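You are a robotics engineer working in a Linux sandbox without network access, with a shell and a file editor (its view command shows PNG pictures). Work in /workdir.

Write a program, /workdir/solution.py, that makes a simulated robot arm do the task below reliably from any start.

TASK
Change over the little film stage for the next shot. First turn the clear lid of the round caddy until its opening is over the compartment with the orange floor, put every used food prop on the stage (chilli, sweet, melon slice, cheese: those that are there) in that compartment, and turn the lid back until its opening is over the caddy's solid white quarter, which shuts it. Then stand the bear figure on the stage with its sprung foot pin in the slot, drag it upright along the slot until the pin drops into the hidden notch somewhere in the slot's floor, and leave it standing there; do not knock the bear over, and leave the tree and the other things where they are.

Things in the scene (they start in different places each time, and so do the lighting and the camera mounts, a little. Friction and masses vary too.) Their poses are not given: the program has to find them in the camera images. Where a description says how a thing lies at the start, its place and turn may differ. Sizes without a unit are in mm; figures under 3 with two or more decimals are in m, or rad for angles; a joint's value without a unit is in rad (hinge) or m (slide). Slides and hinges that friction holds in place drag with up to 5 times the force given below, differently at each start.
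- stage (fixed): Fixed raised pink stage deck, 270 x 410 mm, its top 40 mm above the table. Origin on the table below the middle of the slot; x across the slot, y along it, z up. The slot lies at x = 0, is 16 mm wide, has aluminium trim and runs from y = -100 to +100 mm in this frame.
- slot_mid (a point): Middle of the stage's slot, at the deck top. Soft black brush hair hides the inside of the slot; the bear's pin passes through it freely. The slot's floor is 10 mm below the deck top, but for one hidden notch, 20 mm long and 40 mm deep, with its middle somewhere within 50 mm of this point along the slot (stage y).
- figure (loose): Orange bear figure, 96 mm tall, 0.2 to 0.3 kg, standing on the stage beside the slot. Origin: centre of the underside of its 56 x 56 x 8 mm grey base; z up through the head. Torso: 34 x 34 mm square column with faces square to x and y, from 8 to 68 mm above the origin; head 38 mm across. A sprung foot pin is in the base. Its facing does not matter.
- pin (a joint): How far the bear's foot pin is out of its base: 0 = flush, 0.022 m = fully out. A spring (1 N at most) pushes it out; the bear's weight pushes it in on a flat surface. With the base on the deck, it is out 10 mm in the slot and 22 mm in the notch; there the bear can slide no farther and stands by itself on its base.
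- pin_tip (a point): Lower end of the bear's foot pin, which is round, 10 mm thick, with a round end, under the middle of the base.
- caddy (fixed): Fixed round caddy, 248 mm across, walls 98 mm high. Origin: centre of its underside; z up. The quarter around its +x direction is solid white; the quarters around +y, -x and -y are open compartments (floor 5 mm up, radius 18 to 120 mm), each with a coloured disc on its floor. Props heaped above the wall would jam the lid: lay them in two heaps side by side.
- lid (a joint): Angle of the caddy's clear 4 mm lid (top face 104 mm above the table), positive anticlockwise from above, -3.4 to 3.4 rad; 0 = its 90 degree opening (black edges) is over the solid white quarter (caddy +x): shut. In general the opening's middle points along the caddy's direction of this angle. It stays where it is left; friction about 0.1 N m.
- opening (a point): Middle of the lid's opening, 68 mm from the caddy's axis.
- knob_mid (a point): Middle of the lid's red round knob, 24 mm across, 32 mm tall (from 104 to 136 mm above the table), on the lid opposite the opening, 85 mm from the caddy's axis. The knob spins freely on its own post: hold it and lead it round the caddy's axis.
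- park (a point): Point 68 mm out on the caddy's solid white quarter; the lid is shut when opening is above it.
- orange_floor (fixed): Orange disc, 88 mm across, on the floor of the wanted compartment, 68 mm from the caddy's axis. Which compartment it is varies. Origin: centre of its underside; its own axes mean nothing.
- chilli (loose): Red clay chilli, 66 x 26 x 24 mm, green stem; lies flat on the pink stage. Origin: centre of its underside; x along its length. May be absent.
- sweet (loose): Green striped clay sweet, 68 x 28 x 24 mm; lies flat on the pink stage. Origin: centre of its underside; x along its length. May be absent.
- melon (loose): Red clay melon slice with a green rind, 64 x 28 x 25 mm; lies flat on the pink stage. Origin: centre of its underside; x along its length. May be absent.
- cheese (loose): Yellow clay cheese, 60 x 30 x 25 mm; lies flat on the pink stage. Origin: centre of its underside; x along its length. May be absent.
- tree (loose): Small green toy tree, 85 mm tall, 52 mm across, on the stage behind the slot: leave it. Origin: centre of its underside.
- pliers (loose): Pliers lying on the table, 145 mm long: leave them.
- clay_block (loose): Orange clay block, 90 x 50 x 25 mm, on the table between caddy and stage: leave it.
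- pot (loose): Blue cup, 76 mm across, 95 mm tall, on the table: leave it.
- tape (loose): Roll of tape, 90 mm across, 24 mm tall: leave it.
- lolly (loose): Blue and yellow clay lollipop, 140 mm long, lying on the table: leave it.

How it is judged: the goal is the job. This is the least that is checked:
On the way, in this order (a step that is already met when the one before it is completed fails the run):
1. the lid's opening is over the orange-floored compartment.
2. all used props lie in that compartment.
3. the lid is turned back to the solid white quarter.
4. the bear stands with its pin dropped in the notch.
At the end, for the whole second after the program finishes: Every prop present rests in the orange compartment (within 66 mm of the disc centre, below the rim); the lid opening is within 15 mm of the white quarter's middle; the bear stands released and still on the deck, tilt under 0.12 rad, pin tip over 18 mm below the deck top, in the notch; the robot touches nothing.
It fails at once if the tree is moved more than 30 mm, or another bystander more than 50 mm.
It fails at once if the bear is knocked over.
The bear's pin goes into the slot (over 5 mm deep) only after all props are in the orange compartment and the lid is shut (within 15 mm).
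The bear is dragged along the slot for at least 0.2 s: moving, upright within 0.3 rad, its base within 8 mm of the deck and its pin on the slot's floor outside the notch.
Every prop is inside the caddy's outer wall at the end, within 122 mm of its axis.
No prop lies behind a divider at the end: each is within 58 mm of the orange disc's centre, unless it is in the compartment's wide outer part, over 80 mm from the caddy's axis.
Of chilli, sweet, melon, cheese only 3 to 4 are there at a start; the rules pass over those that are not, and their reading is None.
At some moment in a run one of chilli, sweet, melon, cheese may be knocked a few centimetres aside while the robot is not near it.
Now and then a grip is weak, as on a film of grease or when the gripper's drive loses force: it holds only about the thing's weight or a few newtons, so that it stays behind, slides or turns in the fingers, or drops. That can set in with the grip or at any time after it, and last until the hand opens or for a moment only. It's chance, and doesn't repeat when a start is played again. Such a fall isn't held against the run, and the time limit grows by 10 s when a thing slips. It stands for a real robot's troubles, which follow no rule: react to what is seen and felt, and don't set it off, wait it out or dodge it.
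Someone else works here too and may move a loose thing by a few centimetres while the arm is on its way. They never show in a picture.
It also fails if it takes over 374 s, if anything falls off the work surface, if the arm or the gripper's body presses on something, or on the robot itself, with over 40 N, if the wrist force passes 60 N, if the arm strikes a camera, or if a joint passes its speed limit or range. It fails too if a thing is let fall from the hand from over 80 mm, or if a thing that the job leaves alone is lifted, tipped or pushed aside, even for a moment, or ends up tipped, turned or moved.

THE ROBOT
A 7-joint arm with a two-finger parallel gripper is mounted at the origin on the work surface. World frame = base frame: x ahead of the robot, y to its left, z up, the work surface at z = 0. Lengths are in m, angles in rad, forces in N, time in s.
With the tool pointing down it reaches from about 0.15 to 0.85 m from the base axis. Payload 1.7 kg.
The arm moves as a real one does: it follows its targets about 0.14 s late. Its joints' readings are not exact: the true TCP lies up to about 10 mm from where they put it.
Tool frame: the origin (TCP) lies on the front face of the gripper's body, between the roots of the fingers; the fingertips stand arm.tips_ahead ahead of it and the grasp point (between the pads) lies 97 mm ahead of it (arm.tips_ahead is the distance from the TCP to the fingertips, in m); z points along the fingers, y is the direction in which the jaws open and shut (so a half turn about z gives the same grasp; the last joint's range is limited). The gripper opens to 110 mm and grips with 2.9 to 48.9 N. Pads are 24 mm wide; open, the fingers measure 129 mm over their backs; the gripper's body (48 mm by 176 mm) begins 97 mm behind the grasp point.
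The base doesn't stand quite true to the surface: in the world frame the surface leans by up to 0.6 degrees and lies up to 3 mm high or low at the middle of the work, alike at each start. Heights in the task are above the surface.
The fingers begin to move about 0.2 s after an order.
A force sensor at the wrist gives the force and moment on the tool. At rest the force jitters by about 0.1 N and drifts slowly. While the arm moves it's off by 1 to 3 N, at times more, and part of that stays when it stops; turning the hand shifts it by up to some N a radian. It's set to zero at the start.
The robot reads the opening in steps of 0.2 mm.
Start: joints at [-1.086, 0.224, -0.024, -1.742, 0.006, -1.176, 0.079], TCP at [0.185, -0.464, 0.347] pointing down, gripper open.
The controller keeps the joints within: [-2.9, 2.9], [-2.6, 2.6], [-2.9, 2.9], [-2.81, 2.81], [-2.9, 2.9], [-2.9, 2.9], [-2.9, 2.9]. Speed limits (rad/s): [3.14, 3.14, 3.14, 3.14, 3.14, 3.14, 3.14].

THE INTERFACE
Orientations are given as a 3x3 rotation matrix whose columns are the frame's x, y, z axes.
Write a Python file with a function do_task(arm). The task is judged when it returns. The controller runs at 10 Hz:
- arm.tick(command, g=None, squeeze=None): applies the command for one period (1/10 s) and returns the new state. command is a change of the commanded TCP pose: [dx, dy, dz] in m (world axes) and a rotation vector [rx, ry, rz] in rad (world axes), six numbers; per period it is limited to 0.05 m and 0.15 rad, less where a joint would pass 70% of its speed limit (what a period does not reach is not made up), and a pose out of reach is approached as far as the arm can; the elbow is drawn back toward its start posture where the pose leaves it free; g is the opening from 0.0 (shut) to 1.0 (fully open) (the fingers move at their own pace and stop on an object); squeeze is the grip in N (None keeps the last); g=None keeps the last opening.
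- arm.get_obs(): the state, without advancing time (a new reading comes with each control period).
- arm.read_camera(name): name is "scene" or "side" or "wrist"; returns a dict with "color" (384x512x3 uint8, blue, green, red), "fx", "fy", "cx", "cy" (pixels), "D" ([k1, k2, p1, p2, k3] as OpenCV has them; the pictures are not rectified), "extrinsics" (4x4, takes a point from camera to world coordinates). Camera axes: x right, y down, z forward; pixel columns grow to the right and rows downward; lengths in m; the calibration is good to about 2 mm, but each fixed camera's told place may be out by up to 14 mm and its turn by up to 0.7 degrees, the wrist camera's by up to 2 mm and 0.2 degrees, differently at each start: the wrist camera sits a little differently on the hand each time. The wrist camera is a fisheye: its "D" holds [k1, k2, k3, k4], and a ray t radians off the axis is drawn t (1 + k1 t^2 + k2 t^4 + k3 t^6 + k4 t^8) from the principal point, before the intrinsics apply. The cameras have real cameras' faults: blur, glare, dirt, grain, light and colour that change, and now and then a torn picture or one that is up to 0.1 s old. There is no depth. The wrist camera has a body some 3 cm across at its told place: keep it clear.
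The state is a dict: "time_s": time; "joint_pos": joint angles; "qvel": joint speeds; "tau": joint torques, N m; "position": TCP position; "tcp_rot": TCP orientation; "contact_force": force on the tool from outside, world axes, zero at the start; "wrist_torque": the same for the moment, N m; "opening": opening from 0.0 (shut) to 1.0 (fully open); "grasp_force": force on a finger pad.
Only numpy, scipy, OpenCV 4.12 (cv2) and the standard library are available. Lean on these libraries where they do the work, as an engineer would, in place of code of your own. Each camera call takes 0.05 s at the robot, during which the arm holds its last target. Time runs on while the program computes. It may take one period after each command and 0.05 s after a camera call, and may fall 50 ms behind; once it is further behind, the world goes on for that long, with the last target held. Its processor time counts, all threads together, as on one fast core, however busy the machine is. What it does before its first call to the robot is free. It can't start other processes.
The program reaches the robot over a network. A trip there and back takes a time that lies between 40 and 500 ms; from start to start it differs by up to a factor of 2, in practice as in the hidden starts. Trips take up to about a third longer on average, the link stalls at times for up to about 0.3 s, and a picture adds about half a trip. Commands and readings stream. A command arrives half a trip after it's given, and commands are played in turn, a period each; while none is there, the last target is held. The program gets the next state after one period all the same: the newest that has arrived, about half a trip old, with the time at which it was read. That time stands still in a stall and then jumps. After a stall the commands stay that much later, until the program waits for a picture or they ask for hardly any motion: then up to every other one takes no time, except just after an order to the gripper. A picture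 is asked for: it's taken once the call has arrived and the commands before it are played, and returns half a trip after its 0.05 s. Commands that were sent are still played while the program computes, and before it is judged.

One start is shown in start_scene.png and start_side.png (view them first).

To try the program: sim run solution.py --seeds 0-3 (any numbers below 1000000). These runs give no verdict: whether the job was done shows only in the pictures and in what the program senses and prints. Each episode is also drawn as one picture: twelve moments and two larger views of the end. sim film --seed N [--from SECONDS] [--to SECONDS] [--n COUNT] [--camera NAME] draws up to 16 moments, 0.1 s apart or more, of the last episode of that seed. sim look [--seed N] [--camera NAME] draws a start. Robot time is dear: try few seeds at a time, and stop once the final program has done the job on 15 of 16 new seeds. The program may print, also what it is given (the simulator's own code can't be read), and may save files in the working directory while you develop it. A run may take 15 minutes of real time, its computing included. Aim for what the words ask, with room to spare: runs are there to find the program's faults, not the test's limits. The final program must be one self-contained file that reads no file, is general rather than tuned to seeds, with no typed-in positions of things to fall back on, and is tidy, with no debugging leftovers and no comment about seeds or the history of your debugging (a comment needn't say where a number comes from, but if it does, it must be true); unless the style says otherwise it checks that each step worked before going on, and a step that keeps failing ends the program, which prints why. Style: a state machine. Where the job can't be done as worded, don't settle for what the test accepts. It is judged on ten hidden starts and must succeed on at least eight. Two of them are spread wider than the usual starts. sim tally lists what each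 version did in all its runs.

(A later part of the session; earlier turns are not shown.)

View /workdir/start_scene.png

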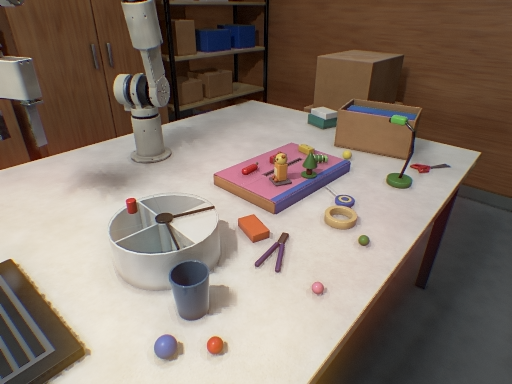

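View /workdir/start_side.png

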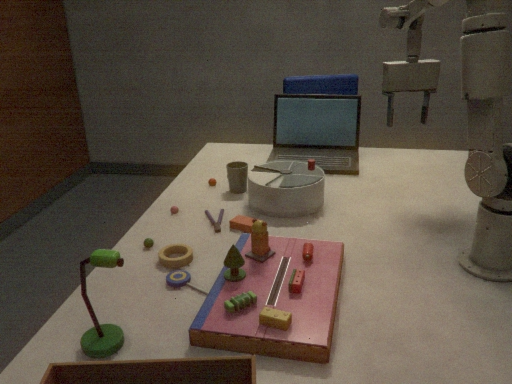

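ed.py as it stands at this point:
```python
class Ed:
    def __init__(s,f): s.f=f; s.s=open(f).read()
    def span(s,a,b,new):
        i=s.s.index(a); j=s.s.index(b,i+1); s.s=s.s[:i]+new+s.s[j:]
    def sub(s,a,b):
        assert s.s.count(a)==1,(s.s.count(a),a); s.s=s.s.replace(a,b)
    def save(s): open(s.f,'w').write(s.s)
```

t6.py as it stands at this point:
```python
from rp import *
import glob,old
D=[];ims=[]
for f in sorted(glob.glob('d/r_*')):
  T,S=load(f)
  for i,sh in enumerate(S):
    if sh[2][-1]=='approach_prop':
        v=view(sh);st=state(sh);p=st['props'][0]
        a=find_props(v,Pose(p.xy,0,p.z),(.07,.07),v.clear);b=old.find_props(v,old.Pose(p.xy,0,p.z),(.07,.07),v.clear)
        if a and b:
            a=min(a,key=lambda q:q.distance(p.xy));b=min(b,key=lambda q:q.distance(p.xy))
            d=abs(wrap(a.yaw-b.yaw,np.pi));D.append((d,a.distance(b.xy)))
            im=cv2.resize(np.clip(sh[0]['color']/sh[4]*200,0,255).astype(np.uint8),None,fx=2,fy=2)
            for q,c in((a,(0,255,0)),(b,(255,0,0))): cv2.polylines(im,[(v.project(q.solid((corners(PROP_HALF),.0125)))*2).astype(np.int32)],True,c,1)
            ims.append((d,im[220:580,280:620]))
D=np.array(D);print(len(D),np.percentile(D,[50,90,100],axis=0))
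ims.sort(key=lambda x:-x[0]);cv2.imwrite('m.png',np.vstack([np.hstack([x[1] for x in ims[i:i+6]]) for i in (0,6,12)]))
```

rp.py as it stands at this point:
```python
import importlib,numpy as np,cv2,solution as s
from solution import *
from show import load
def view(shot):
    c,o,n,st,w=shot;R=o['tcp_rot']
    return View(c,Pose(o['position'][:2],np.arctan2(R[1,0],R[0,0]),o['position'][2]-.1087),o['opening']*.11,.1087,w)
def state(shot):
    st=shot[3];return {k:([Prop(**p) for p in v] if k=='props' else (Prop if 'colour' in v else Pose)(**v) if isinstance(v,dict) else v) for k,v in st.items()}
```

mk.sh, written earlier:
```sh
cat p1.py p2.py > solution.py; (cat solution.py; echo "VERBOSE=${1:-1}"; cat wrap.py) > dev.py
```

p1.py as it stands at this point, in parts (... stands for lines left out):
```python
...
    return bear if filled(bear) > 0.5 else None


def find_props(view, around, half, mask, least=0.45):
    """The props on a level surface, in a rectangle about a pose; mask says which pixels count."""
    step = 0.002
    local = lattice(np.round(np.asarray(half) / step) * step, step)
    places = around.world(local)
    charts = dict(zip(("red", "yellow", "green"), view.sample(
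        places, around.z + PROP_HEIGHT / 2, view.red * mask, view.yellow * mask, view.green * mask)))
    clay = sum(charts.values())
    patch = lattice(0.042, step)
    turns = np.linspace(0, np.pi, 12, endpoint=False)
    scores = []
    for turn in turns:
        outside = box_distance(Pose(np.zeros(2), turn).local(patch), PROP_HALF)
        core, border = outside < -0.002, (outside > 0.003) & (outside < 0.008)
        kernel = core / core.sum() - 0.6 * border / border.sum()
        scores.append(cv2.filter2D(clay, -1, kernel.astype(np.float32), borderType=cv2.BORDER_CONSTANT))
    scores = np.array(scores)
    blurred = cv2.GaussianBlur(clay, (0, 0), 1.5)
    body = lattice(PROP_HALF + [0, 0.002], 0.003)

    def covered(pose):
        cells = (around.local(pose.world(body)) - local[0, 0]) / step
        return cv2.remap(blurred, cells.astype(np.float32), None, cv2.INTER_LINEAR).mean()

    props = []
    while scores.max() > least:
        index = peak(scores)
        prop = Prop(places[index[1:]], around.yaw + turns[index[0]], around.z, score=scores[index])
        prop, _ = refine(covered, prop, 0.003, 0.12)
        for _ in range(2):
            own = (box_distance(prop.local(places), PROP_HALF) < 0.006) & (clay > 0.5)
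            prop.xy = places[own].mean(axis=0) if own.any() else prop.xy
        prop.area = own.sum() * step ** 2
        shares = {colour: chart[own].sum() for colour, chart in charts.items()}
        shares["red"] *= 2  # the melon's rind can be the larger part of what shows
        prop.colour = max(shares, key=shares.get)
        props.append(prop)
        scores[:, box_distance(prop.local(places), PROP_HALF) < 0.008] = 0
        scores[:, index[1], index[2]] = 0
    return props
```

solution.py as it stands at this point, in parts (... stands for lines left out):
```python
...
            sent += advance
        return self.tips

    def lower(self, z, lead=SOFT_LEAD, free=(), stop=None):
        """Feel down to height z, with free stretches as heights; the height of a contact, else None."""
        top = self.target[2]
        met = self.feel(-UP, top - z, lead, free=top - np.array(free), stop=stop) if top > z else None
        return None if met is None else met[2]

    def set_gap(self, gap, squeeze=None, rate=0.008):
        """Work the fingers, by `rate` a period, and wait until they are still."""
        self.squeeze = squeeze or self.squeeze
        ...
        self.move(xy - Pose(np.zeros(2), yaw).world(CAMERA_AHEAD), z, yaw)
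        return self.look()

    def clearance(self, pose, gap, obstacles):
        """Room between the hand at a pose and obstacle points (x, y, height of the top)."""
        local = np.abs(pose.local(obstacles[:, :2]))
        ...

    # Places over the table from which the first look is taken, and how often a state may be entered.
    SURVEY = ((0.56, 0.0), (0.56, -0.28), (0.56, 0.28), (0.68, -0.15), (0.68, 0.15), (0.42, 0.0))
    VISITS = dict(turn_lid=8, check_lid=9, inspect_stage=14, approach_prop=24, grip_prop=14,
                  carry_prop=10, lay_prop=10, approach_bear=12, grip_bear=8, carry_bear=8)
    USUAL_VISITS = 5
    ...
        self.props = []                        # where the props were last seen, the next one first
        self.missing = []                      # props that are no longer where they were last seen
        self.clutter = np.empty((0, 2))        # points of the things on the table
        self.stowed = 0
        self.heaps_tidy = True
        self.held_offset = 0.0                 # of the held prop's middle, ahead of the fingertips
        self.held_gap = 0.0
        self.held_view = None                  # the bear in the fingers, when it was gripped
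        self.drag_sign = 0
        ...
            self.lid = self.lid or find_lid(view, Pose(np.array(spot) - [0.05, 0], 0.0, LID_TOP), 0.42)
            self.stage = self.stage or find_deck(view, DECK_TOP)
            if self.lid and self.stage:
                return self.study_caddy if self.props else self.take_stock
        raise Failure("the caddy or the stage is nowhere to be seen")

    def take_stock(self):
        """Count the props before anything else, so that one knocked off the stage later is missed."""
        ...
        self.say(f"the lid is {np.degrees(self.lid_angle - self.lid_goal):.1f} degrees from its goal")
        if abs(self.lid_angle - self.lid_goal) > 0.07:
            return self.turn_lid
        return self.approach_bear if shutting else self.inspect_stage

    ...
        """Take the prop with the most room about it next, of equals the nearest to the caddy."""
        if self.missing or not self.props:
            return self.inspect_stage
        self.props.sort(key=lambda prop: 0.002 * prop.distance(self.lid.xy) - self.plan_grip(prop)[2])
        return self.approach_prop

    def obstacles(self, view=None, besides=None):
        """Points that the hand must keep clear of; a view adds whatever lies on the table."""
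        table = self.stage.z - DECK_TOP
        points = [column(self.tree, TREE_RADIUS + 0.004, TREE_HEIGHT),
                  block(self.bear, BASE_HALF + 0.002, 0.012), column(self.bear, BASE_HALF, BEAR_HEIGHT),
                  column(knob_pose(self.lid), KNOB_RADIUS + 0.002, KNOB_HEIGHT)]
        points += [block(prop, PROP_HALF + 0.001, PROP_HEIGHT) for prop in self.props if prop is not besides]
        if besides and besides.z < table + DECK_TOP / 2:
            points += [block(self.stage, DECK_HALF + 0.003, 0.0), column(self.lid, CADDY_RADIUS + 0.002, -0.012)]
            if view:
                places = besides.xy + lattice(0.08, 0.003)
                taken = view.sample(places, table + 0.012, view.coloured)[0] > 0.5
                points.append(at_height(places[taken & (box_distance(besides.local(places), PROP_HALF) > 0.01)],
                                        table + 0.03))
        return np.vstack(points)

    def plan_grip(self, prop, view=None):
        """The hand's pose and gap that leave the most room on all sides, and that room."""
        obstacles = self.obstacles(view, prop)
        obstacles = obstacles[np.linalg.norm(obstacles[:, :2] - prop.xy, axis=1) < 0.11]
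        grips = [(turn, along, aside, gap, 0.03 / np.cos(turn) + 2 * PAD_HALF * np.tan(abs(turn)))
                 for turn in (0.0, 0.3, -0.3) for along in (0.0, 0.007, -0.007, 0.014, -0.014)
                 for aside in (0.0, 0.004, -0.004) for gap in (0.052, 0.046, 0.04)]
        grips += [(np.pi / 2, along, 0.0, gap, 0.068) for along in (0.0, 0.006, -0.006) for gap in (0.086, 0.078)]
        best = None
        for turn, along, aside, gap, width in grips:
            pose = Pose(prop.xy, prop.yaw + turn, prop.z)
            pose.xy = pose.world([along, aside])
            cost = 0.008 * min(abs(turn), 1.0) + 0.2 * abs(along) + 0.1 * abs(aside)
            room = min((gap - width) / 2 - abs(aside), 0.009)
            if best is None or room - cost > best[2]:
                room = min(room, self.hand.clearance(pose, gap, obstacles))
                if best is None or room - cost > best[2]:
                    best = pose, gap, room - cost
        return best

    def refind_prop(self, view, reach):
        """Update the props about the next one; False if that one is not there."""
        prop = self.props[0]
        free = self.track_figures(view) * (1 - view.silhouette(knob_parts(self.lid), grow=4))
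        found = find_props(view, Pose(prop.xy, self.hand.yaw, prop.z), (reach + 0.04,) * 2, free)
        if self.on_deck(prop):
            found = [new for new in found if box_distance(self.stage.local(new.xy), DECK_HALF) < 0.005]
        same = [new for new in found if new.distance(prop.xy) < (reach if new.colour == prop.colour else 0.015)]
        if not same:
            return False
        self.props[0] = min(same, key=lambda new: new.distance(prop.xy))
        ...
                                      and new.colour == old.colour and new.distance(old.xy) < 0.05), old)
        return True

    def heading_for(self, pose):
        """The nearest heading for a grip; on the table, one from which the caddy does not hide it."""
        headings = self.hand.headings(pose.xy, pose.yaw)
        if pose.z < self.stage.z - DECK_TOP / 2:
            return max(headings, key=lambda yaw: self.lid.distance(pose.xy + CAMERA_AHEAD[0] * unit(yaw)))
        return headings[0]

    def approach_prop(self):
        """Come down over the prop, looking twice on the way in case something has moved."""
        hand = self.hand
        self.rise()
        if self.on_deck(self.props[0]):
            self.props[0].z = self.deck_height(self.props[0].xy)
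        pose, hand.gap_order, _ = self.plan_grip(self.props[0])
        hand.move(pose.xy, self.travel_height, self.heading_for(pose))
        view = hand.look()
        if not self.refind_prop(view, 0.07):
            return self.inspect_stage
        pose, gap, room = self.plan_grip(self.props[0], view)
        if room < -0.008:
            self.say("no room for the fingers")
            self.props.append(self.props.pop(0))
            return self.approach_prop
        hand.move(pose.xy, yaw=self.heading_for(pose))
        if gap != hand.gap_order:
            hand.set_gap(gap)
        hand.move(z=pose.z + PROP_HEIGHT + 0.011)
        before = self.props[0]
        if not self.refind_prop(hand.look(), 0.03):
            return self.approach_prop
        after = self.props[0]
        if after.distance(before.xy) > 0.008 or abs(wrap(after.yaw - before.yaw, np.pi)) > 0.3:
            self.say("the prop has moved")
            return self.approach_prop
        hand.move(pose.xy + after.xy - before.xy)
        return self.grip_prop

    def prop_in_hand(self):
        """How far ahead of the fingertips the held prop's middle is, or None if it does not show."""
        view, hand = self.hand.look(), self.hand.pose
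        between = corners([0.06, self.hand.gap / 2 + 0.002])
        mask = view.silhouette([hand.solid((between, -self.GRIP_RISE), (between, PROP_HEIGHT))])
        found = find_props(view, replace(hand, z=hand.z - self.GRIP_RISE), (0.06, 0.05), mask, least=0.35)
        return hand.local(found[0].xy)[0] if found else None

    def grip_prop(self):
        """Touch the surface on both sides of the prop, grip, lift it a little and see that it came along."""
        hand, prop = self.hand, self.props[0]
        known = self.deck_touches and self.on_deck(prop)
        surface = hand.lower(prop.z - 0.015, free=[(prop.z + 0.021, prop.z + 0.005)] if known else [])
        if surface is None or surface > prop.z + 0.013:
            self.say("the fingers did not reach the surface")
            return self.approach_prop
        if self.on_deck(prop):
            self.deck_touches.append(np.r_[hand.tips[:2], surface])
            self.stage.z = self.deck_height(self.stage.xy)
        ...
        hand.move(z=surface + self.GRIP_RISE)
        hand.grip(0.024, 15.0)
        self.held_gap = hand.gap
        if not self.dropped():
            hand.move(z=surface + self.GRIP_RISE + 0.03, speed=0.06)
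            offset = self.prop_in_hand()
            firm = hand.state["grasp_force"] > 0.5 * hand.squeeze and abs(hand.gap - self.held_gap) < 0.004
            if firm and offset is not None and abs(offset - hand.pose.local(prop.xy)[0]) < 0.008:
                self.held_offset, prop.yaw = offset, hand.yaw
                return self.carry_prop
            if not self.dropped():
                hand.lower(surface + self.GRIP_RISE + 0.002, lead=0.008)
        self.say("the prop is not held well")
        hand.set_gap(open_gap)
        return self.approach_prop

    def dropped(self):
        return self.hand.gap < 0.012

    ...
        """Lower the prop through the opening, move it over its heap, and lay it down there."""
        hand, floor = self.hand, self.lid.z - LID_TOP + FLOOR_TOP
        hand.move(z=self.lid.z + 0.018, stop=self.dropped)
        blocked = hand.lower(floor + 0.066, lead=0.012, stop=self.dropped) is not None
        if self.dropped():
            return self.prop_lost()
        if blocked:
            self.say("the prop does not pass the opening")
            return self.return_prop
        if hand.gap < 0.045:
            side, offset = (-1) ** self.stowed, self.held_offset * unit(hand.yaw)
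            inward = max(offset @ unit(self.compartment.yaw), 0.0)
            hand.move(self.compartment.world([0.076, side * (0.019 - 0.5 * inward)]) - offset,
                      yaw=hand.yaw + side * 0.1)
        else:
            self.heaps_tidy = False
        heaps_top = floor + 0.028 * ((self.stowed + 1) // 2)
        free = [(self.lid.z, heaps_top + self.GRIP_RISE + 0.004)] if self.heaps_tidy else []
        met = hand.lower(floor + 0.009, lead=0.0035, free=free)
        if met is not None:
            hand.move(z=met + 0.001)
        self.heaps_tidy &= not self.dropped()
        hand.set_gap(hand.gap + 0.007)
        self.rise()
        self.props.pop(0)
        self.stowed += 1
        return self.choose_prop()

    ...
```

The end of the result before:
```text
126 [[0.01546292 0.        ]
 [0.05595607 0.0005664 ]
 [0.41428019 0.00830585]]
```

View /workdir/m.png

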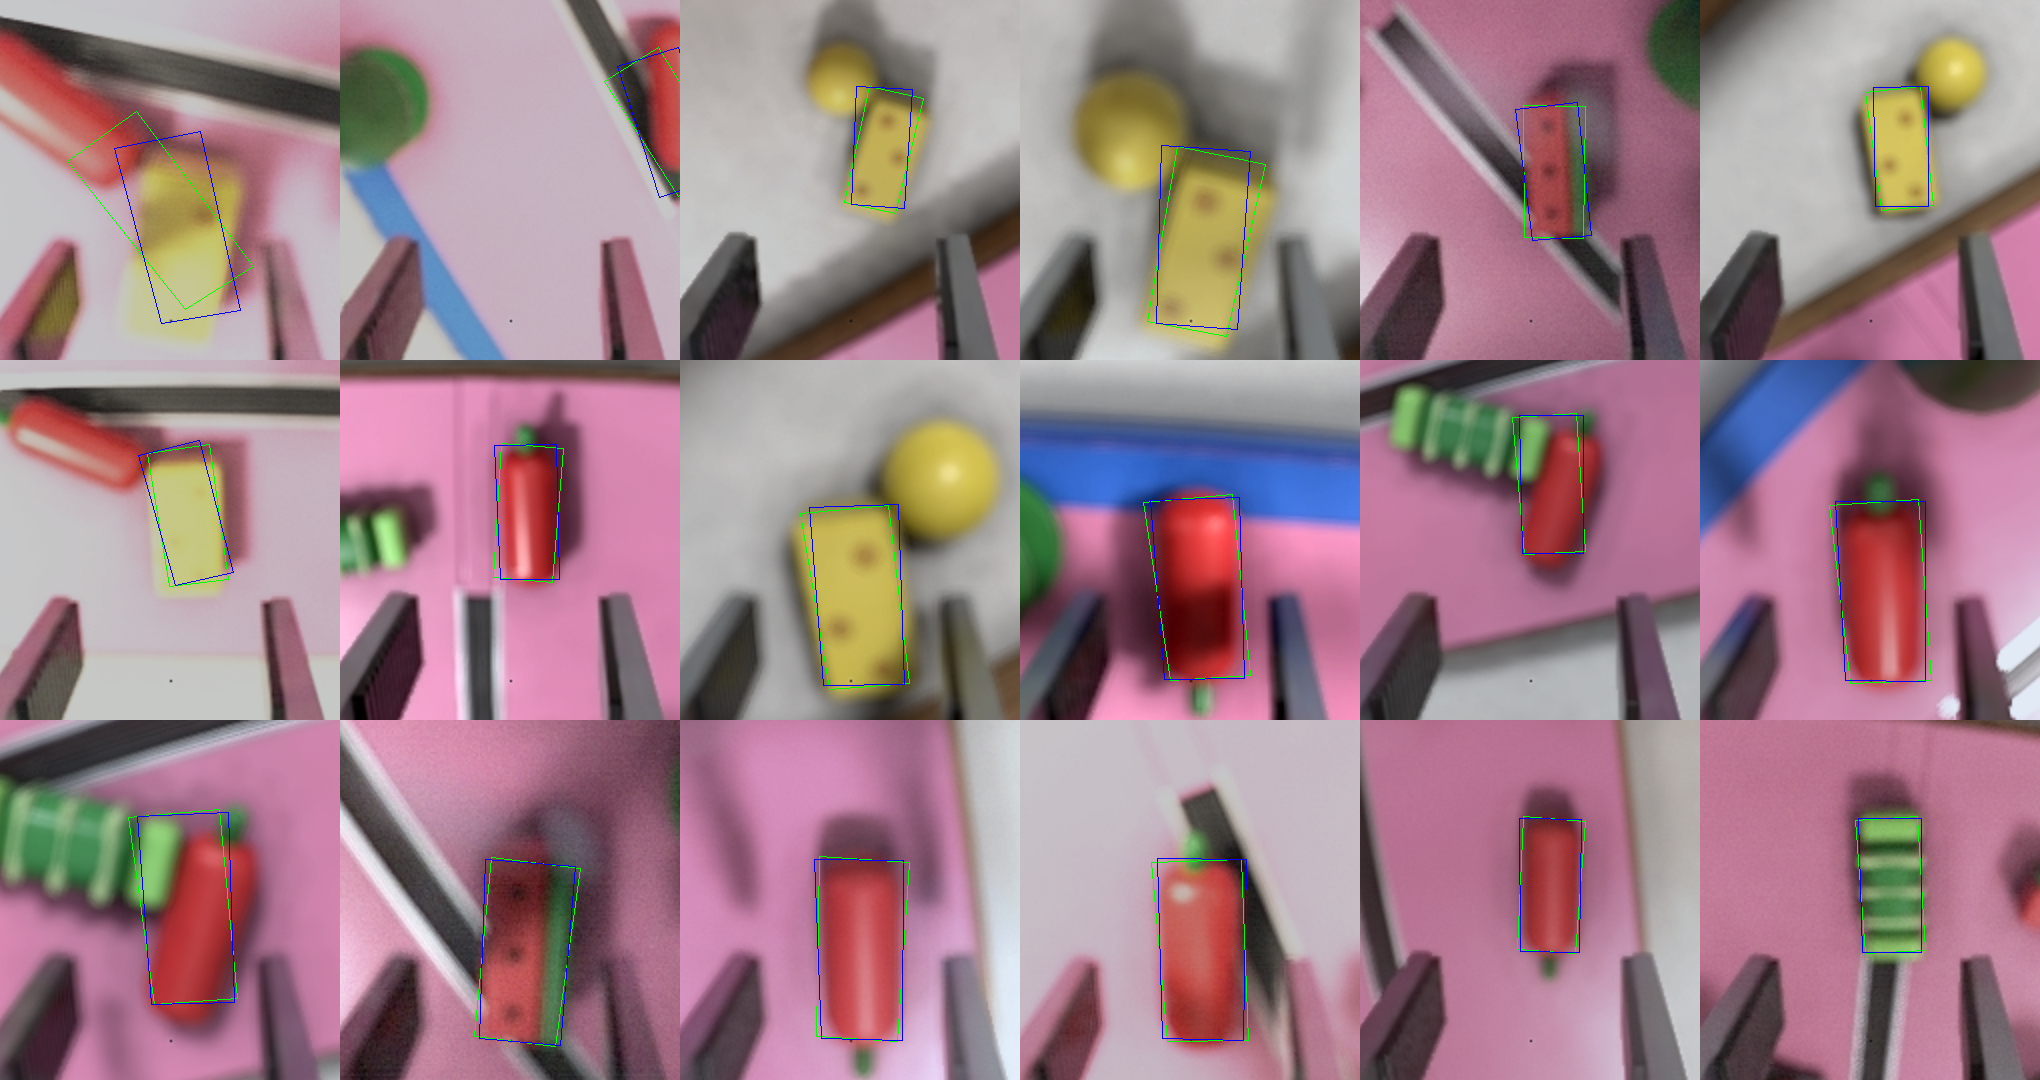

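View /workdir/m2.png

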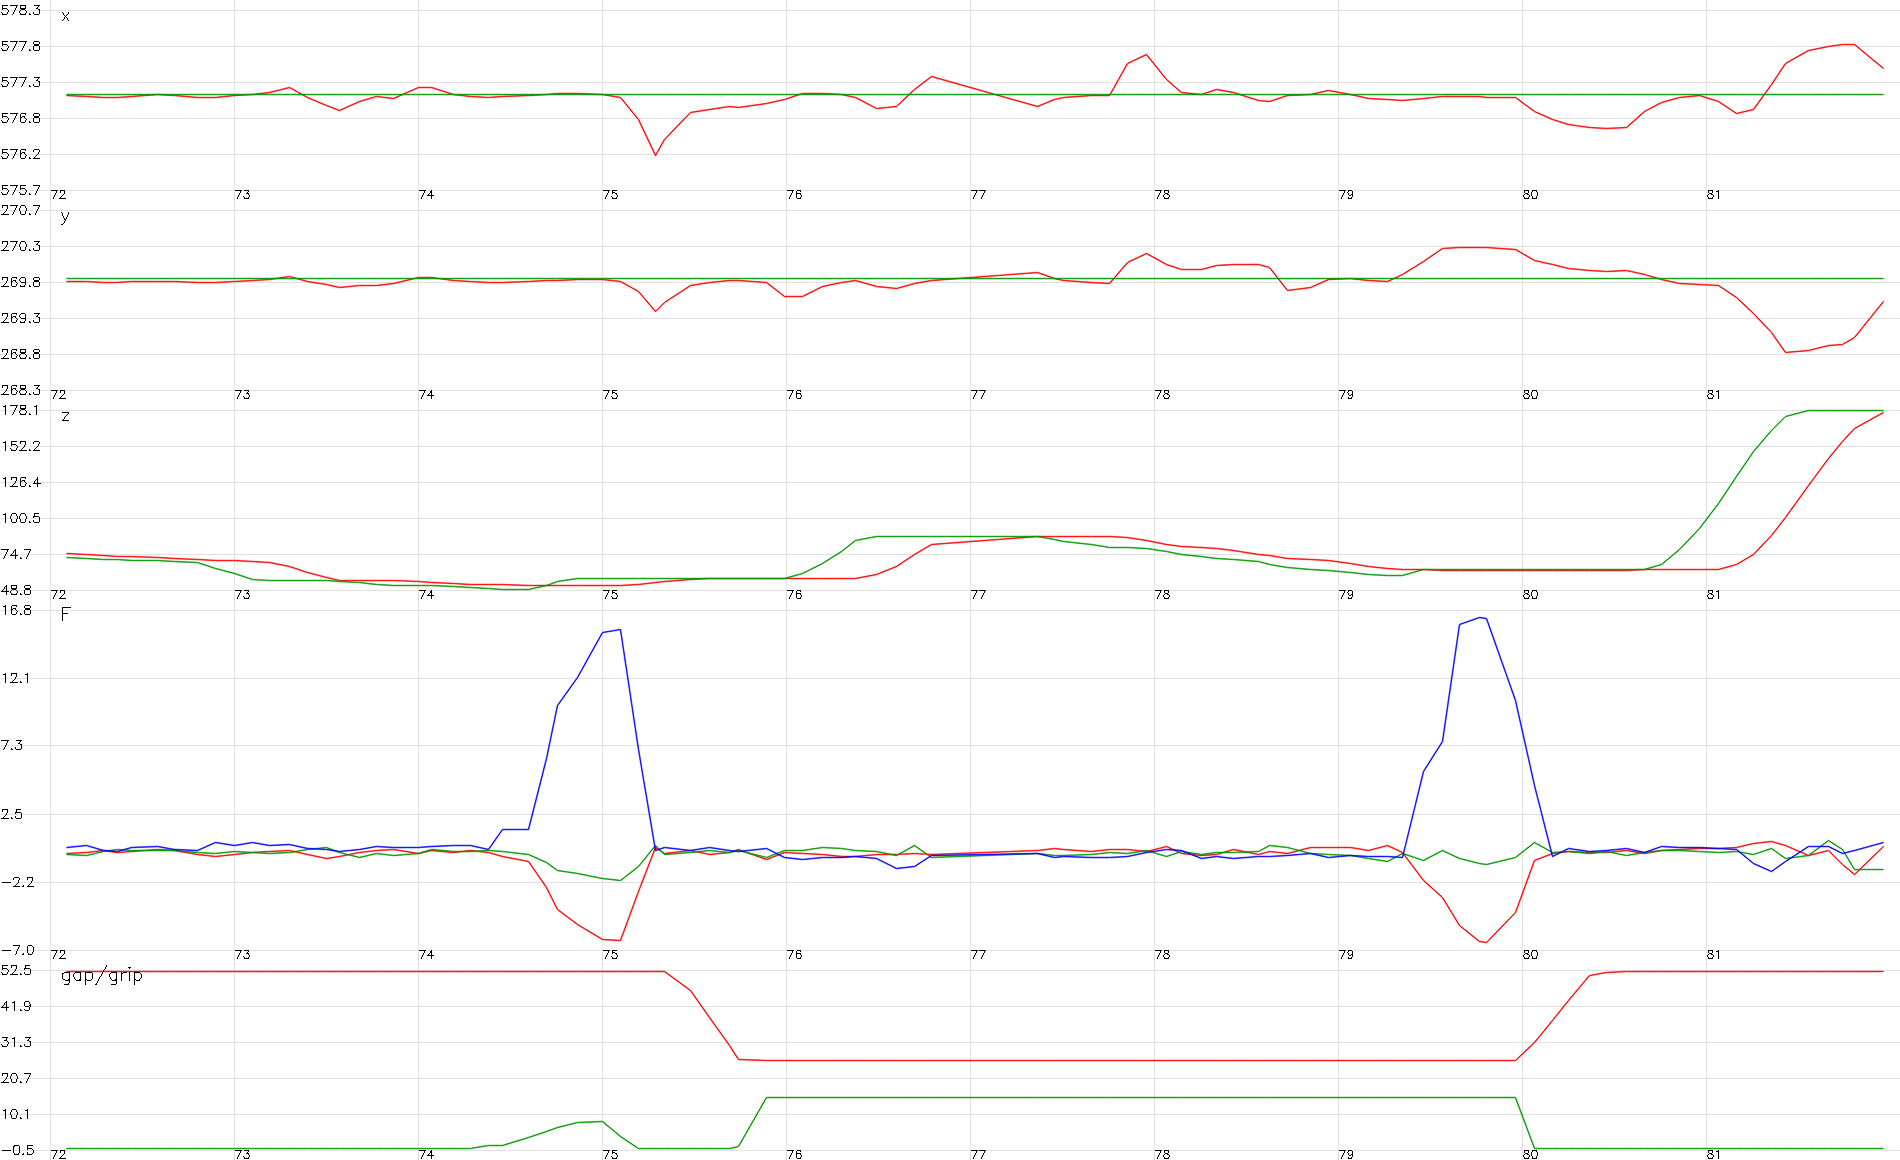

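```bash
cd /workdir; python3 - <<'E'
from ed import Ed
e=Ed('p1.py')
i=e.s.index("def find_props")
e.s=e.s[:i]+'''def find_props(view, around, half, mask, least=0.45):
    """The props on a level surface, in a rectangle about a pose; mask says which pixels count.

    The cheese and the sweet are taken out first by their own colours, which parts them from a
    neighbour that they touch.  What is left is searched for props of any mix of the colours.
    """
    step = 0.002
    local = lattice(np.round(np.asarray(half) / step) * step, step)
    places = around.world(local)
    red, yellow, green = view.sample(places, around.z + PROP_HEIGHT / 2,
                                     view.red * mask, view.yellow * mask, view.green * mask)
    turns = np.linspace(0, np.pi, 12, endpoint=False)
    outside = [box_distance(Pose(np.zeros(2), turn).local(lattice(0.042, step)), PROP_HALF) for turn in turns]
    cores = [distance < -0.002 for distance in outside]
    borders = [(distance > 0.003) & (distance < 0.008) for distance in outside]
    body = lattice(PROP_HALF + [0, 0.002], 0.003)

    def means(chart, kernels):
        return np.array([cv2.filter2D(chart, -1, (kernel / kernel.sum()).astype(np.float32),
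                                      borderType=cv2.BORDER_CONSTANT) for kernel in kernels])

    def take(clay, foreign, threshold):
        scores = means(clay, cores) - means(0.6 * clay + foreign, borders)
        blurred = cv2.GaussianBlur(clay, (0, 0), 1.5)

        def covered(pose):
            cells = (around.local(pose.world(body)) - local[0, 0]) / step
            return cv2.remap(blurred, cells.astype(np.float32), None, cv2.INTER_LINEAR).mean()

        while scores.max() > threshold:
            index = peak(scores)
            prop = Prop(places[index[1:]], around.yaw + turns[index[0]], around.z, score=scores[index])
            prop, _ = refine(covered, prop, 0.003, 0.12)
            for _ in range(2):
                own = (box_distance(prop.local(places), PROP_HALF) < 0.006) & (clay > 0.5)
                prop.xy = places[own].mean(axis=0) if own.any() else prop.xy
            prop.area = own.sum() * step ** 2
            # Red counts double, as the melon's rind can be the larger part of what shows.
            shares = dict(red=2 * red[own].sum(), yellow=yellow[own].sum(), green=green[own].sum())
            prop.colour = max(shares, key=shares.get)
            near = box_distance(prop.local(places), PROP_HALF) < 0.008
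            scores[:, near] = scores[:, index[1], index[2]] = 0
            for chart in (red, yellow, green):
                chart[near & (clay > 0)] = 0
            yield prop

    props = list(take(yellow.copy(), 0, 0.65))
    props += take(green + yellow, 1.5 * red, 0.65)
    props += take(red + yellow + green, 0, least)
    return sorted(props, key=lambda prop: -prop.score)
'''
e.save()
e=Ed('p2.py')
e.span("    def lower(","    def set_gap",'''    def lower(self, z, lead=SOFT_LEAD, free=(), stop=None):
        """Feel down to height z, with free stretches as heights; the height of a contact, else None."""
        top = self.target[2]
        met = self.feel(-UP, top - z, lead, free=top - np.array(free), stop=stop) if top > z else None
        return None if met is None else met[2]

''')
e.span("    def clearance","def block",'''    def approaches(self, pose, gap, obstacles):
        """For each obstacle point (x, y, top) and each part of the hand at a pose: the level distance
        between the two, and the fingertips' height at which the part comes down to the point."""
        local = np.abs(pose.local(obstacles[:, :2]))
        length = self.arm.tips_ahead
        parts = [((gap + FINGER_THICKNESS) / 2, [PAD_HALF, FINGER_THICKNESS / 2], 0.0),
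                 (gap / 2 + CARRIAGE_HALF[1], CARRIAGE_HALF, length - CARRIAGE_DEPTH), (0.0, BODY_HALF, length)]
        distances = np.concatenate([box_distance(local - [0, aside], half) for aside, half, _ in parts])
        heights = np.concatenate([obstacles[:, 2] - above for _, _, above in parts])
        reached = heights > pose.z - 0.003
        return distances[reached], heights[reached]

    def clearance(self, pose, gap, obstacles):
        """Room between the hand, with its fingertips on the pose's surface, and obstacle points."""
        return self.approaches(pose, gap, obstacles)[0].min(initial=1.0)


''')
e.sub("        self.stowed = 0\n","        self.stowed = 0\n        self.hazards = []                      # heights at which the fingers may meet something on the way down\n        self.failed_grips = []\n")
e.span("        if besides and besides.z <","    def refind_prop",'''        if besides and besides.z < table + DECK_TOP / 2:
            points += [block(self.stage, DECK_HALF + 0.001, 0.0), column(self.lid, CADDY_RADIUS + 0.002, 0.0)]
            if view:
                places = besides.xy + lattice(0.08, 0.003)
                taken = view.sample(places, table + 0.012, view.coloured * self.table_mask(view))[0] > 0.5
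                taken &= box_distance(besides.local(places), PROP_HALF) > 0.009
                taken &= box_distance(self.stage.local(places), DECK_HALF) > 0.006
                points.append(at_height(places[taken], table + 0.03))
        points = np.vstack(points)
        return points[np.linalg.norm(points[:, :2] - besides.xy, axis=1) < 0.11]

    def plan_grip(self, prop, obstacles):
        """The hand's pose and gap that leave the most room on all sides, and that room less a cost."""
        grips = [(turn, along, aside, gap, 0.03 / np.cos(turn) + 2 * PAD_HALF * np.tan(abs(turn)))
                 for turn in (0.0, 0.3, -0.3) for along in (0.0, 0.007, -0.007, 0.014, -0.014)
                 for aside in (0.0, 0.004, -0.004) for gap in (0.052, 0.046, 0.04)]
        grips += [(np.pi / 2, along, 0.0, gap, 0.068) for along in (0.0, 0.007, -0.007) for gap in (0.086, 0.078)]
        best = None
        for turn, along, aside, gap, width in grips:
            pose = Pose(prop.xy, prop.yaw + turn, prop.z)
            pose.xy = pose.world([along, aside])
            cost = 0.008 * min(abs(turn), 0.6) + 0.2 * abs(along) + 0.1 * abs(aside)
            cost += sum(0.004 * np.exp(-(old.distance(pose.xy) / 0.008) ** 2
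                                       - (wrap(old.yaw - pose.yaw, np.pi) / 0.5) ** 2) for old in self.failed_grips)
            room = min((gap - width) / 2 - abs(aside), 0.009)
            if best is None or room - cost > best[2]:
                room = min(room, self.hand.clearance(pose, gap, obstacles))
                if best is None or room - cost > best[2]:
                    best = pose, gap, room - cost
        return best

''')
e.sub("def obstacles(self, view=None, besides=None):\n        \"\"\"Points that the hand must keep clear of; a view adds whatever lies on the table.\"\"\"","def obstacles(self, besides, view=None):\n        \"\"\"Points about a prop that the hand must keep clear of; a view adds whatever lies on the table.\"\"\"")
e.sub("if besides and besides.z <","if besides.z <")
e.sub("        self.props.sort(key=lambda prop: 0.002 * prop.distance(self.lid.xy) - self.plan_grip(prop)[2])\n","        self.props = sorted(self.props, key=lambda prop: 0.002 * prop.distance(self.lid.xy)\n                            - self.plan_grip(prop, self.obstacles(prop))[2])\n")
e.sub("""            found = [new for new in found if box_distance(self.stage.local(new.xy), DECK_HALF) < 0.005]
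""","""            found = [new for new in found if box_distance(self.stage.local(new.xy), DECK_HALF) < 0.005
                     or new.distance(prop.xy) < 0.015]
""")
e.span("    def heading_for","    def prop_in_hand",'''    def heading_for(self, pose):
        """The nearest heading for a grip; on the table by the caddy, one from which it is not hidden."""
        headings = self.hand.headings(pose.xy, pose.yaw)
        if pose.z < self.stage.z - DECK_TOP / 2:
            headings.sort(key=lambda yaw: self.lid.distance(pose.xy + CAMERA_AHEAD[0] * unit(yaw)) < CADDY_RADIUS)
        return headings[0]

    def approach_prop(self):
        """Come down over the prop, looking twice on the way in case something has moved."""
        hand = self.hand
        self.rise()
        if self.on_deck(self.props[0]):
            self.props[0].z = self.deck_height(self.props[0].xy)
        pose, hand.gap_order, _ = self.plan_grip(self.props[0], self.obstacles(self.props[0]))
        hand.move(pose.xy, self.travel_height, self.heading_for(pose))
        view = hand.look()
        if not self.refind_prop(view, 0.07):
            return self.inspect_stage
        obstacles = self.obstacles(self.props[0], view)
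        pose, gap, _ = self.plan_grip(self.props[0], obstacles)
        distances, heights = hand.approaches(pose, gap, obstacles)
        if distances.min(initial=1.0) < -0.003:
            self.say("no room for the fingers")
            self.doubt_level(self.props[0])
            self.props.append(self.props.pop(0))
            return self.approach_prop
        self.hazards = sorted({*heights[distances < 0.012].round(3), pose.z + PROP_HEIGHT, pose.z}, reverse=True)
        hand.move(pose.xy, yaw=self.heading_for(pose))
        if gap != hand.gap_order:
            hand.set_gap(gap)
        hand.move(z=self.hazards[0] + 0.011)
        before = self.props[0]
        if not self.refind_prop(hand.look(), 0.03):
            return self.inspect_stage
        after = self.props[0]
        if after.distance(before.xy) > 0.008 or abs(wrap(after.yaw - before.yaw, np.pi)) > 0.3:
            self.say("the prop has moved")
            return self.approach_prop
        if distances.min(initial=1.0) > 0.006:
            hand.move(pose.xy + after.xy - before.xy)
        return self.grip_prop

    def doubt_level(self, prop):
        """A prop at the deck's edge that cannot be gripped may lie on the other of the two levels."""
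        if abs(box_distance(self.stage.local(prop.xy), DECK_HALF)) < 0.01:
            prop.z = self.stage.z - DECK_TOP * self.on_deck(prop)

''')
e.span("        known = self.deck_touches","        if self.on_deck(prop):\n            self.deck_touches",'''        doubt = 0.005 if self.deck_touches and self.on_deck(prop) else 0.01
        free = [(upper - doubt, lower + doubt) for upper, lower in zip(self.hazards, self.hazards[1:])]
        surface = hand.lower(prop.z - 0.015, free=free)
        if surface is None or surface > prop.z + 0.013:
            return self.grip_failed("the fingers did not find the surface by the prop")
''')
e.span("        if not self.dropped():\n            hand.move(z=surface + self.GRIP_RISE + 0.03","    def dropped",'''        if self.dropped():
            hand.set_gap(open_gap)
            return self.grip_failed("the fingers closed on nothing")
        hand.move(z=surface + self.GRIP_RISE + 0.03, speed=0.06)
        offset = self.prop_in_hand()
        firm = hand.state["grasp_force"] > 0.5 * hand.squeeze and abs(hand.gap - self.held_gap) < 0.004
        if firm and offset is not None and abs(offset - hand.pose.local(prop.xy)[0]) < 0.008:
            self.held_offset, prop.yaw = offset, hand.yaw
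            return self.carry_prop
        self.say("the prop is not held well")
        if not self.dropped():
            hand.lower(surface + self.GRIP_RISE + 0.002, lead=0.006)
        hand.set_gap(open_gap)
        return self.approach_prop

    def grip_failed(self, why):
        self.say(why)
        self.failed_grips.append(self.hand.pose)
        self.doubt_level(self.props[0])
        return self.approach_prop

''')
e.span("        blocked = hand.lower","        if hand.gap < 0.045",'''        met = hand.lower(floor + 0.066, lead=0.012, stop=self.dropped)
        if self.dropped():
            return self.prop_lost()
        if met is not None and met > self.lid.z - 0.02:
            self.say("the prop does not pass the opening")
            return self.return_prop
        if met is not None:
            self.heaps_tidy = False
            hand.move(z=met + 0.004)
''')
e.save()
E
sh mk.sh; python3 t6.py
cat > t7.py <<'E'
from rp import *
import glob,time
for f in sorted(glob.glob('d/r_*')):
  T,S=load(f);out=[]
  for sh in S:
    if sh[2][-1] in('take_stock','inspect_stage'):
        v=view(sh);st=state(sh);j=Changeover.__new__(Changeover);j.stage=st['stage'];j.tree=None;j.bear=None
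        if st['tree'] is None: j.stage=find_deck(v,j.stage.z)
        t=time.process_time()
        free=j.track_figures(v);j.stage=fit_slot(v,j.stage,free,.03) or j.stage
        ps=j.props_on_deck(v,free)
        out.append(('' if j.tree and j.bear else '!')+' '.join(f'{p.colour[0]}{p.score*100:.0f}' for p in ps))
  print(f[4:13],' | '.join(out),round(time.process_time()-t,2))
E
python3 t7.py
```

View /workdir/m.png

```text
126 [[1.63390536e-02 1.10795555e-04]
 [5.73515561e-02 1.07422992e-03]
 [3.45112740e-01 6.96226857e-03]]
218283221 y98 g96 r93 | g92 |  |  0.72
218513867  0.75
219014897 y100 g97 r90 |  |  0.55
219050897 r97 g96 r89 |  |  0.67
219059491 y100 r97 g94 r91 |  |  0.5
219157032 y99 r86 g85 r85 | r95 |  |  0.54
219441422 y99 r97 g95 r90 | y99 r97 g94 r90 0.66
219713325 r94 r86 g86 | r94 g91 r77 | r93 g90 r81 |  |  0.56
219726660 y99 r90 g80 | y99 r90 g83 | y100 g95 r90 |  |  0.55
219777253 y100 r98 g96 r88 | y100 r98 g95 r90 | r97 g96 r91 | r98 g97 r89 |  |  0.64
220152547 g97 r96 r92 | g97 r91 r87 | g97 r92 r91 |  |  0.5
220158352 y100 g99 r96 | y99 g99 r97 | g98 r96 | g98 r94 |  |  0.57
220167939 y100 r97 g94 r91 | y99 r97 g95 r89 | y99 r94 g93 r90 |  |  0.56
220194008 y99 g97 r94 r86 | y100 g98 r91 | y99 g97 r90 | y99 g97 r94 r85 |  |  0.59
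220513052 y99 g97 r91 r88 | y98 g97 r96 r85 | y99 g97 r95 r86 |  |  0.49
220533036 y100 r88 g87 r86 | y100 r94 r91 g90 | y100 r93 r91 g89 |  |  0.61
220577648 y94 r93 g89 r88 | y98 r95 r92 g89 | y98 r94 r91 g88 |  |  0.63
220601257 y100 r96 g96 r91 | y100 g97 r96 r90 | y100 g97 r95 r89 |  |  |  |  0.6
```

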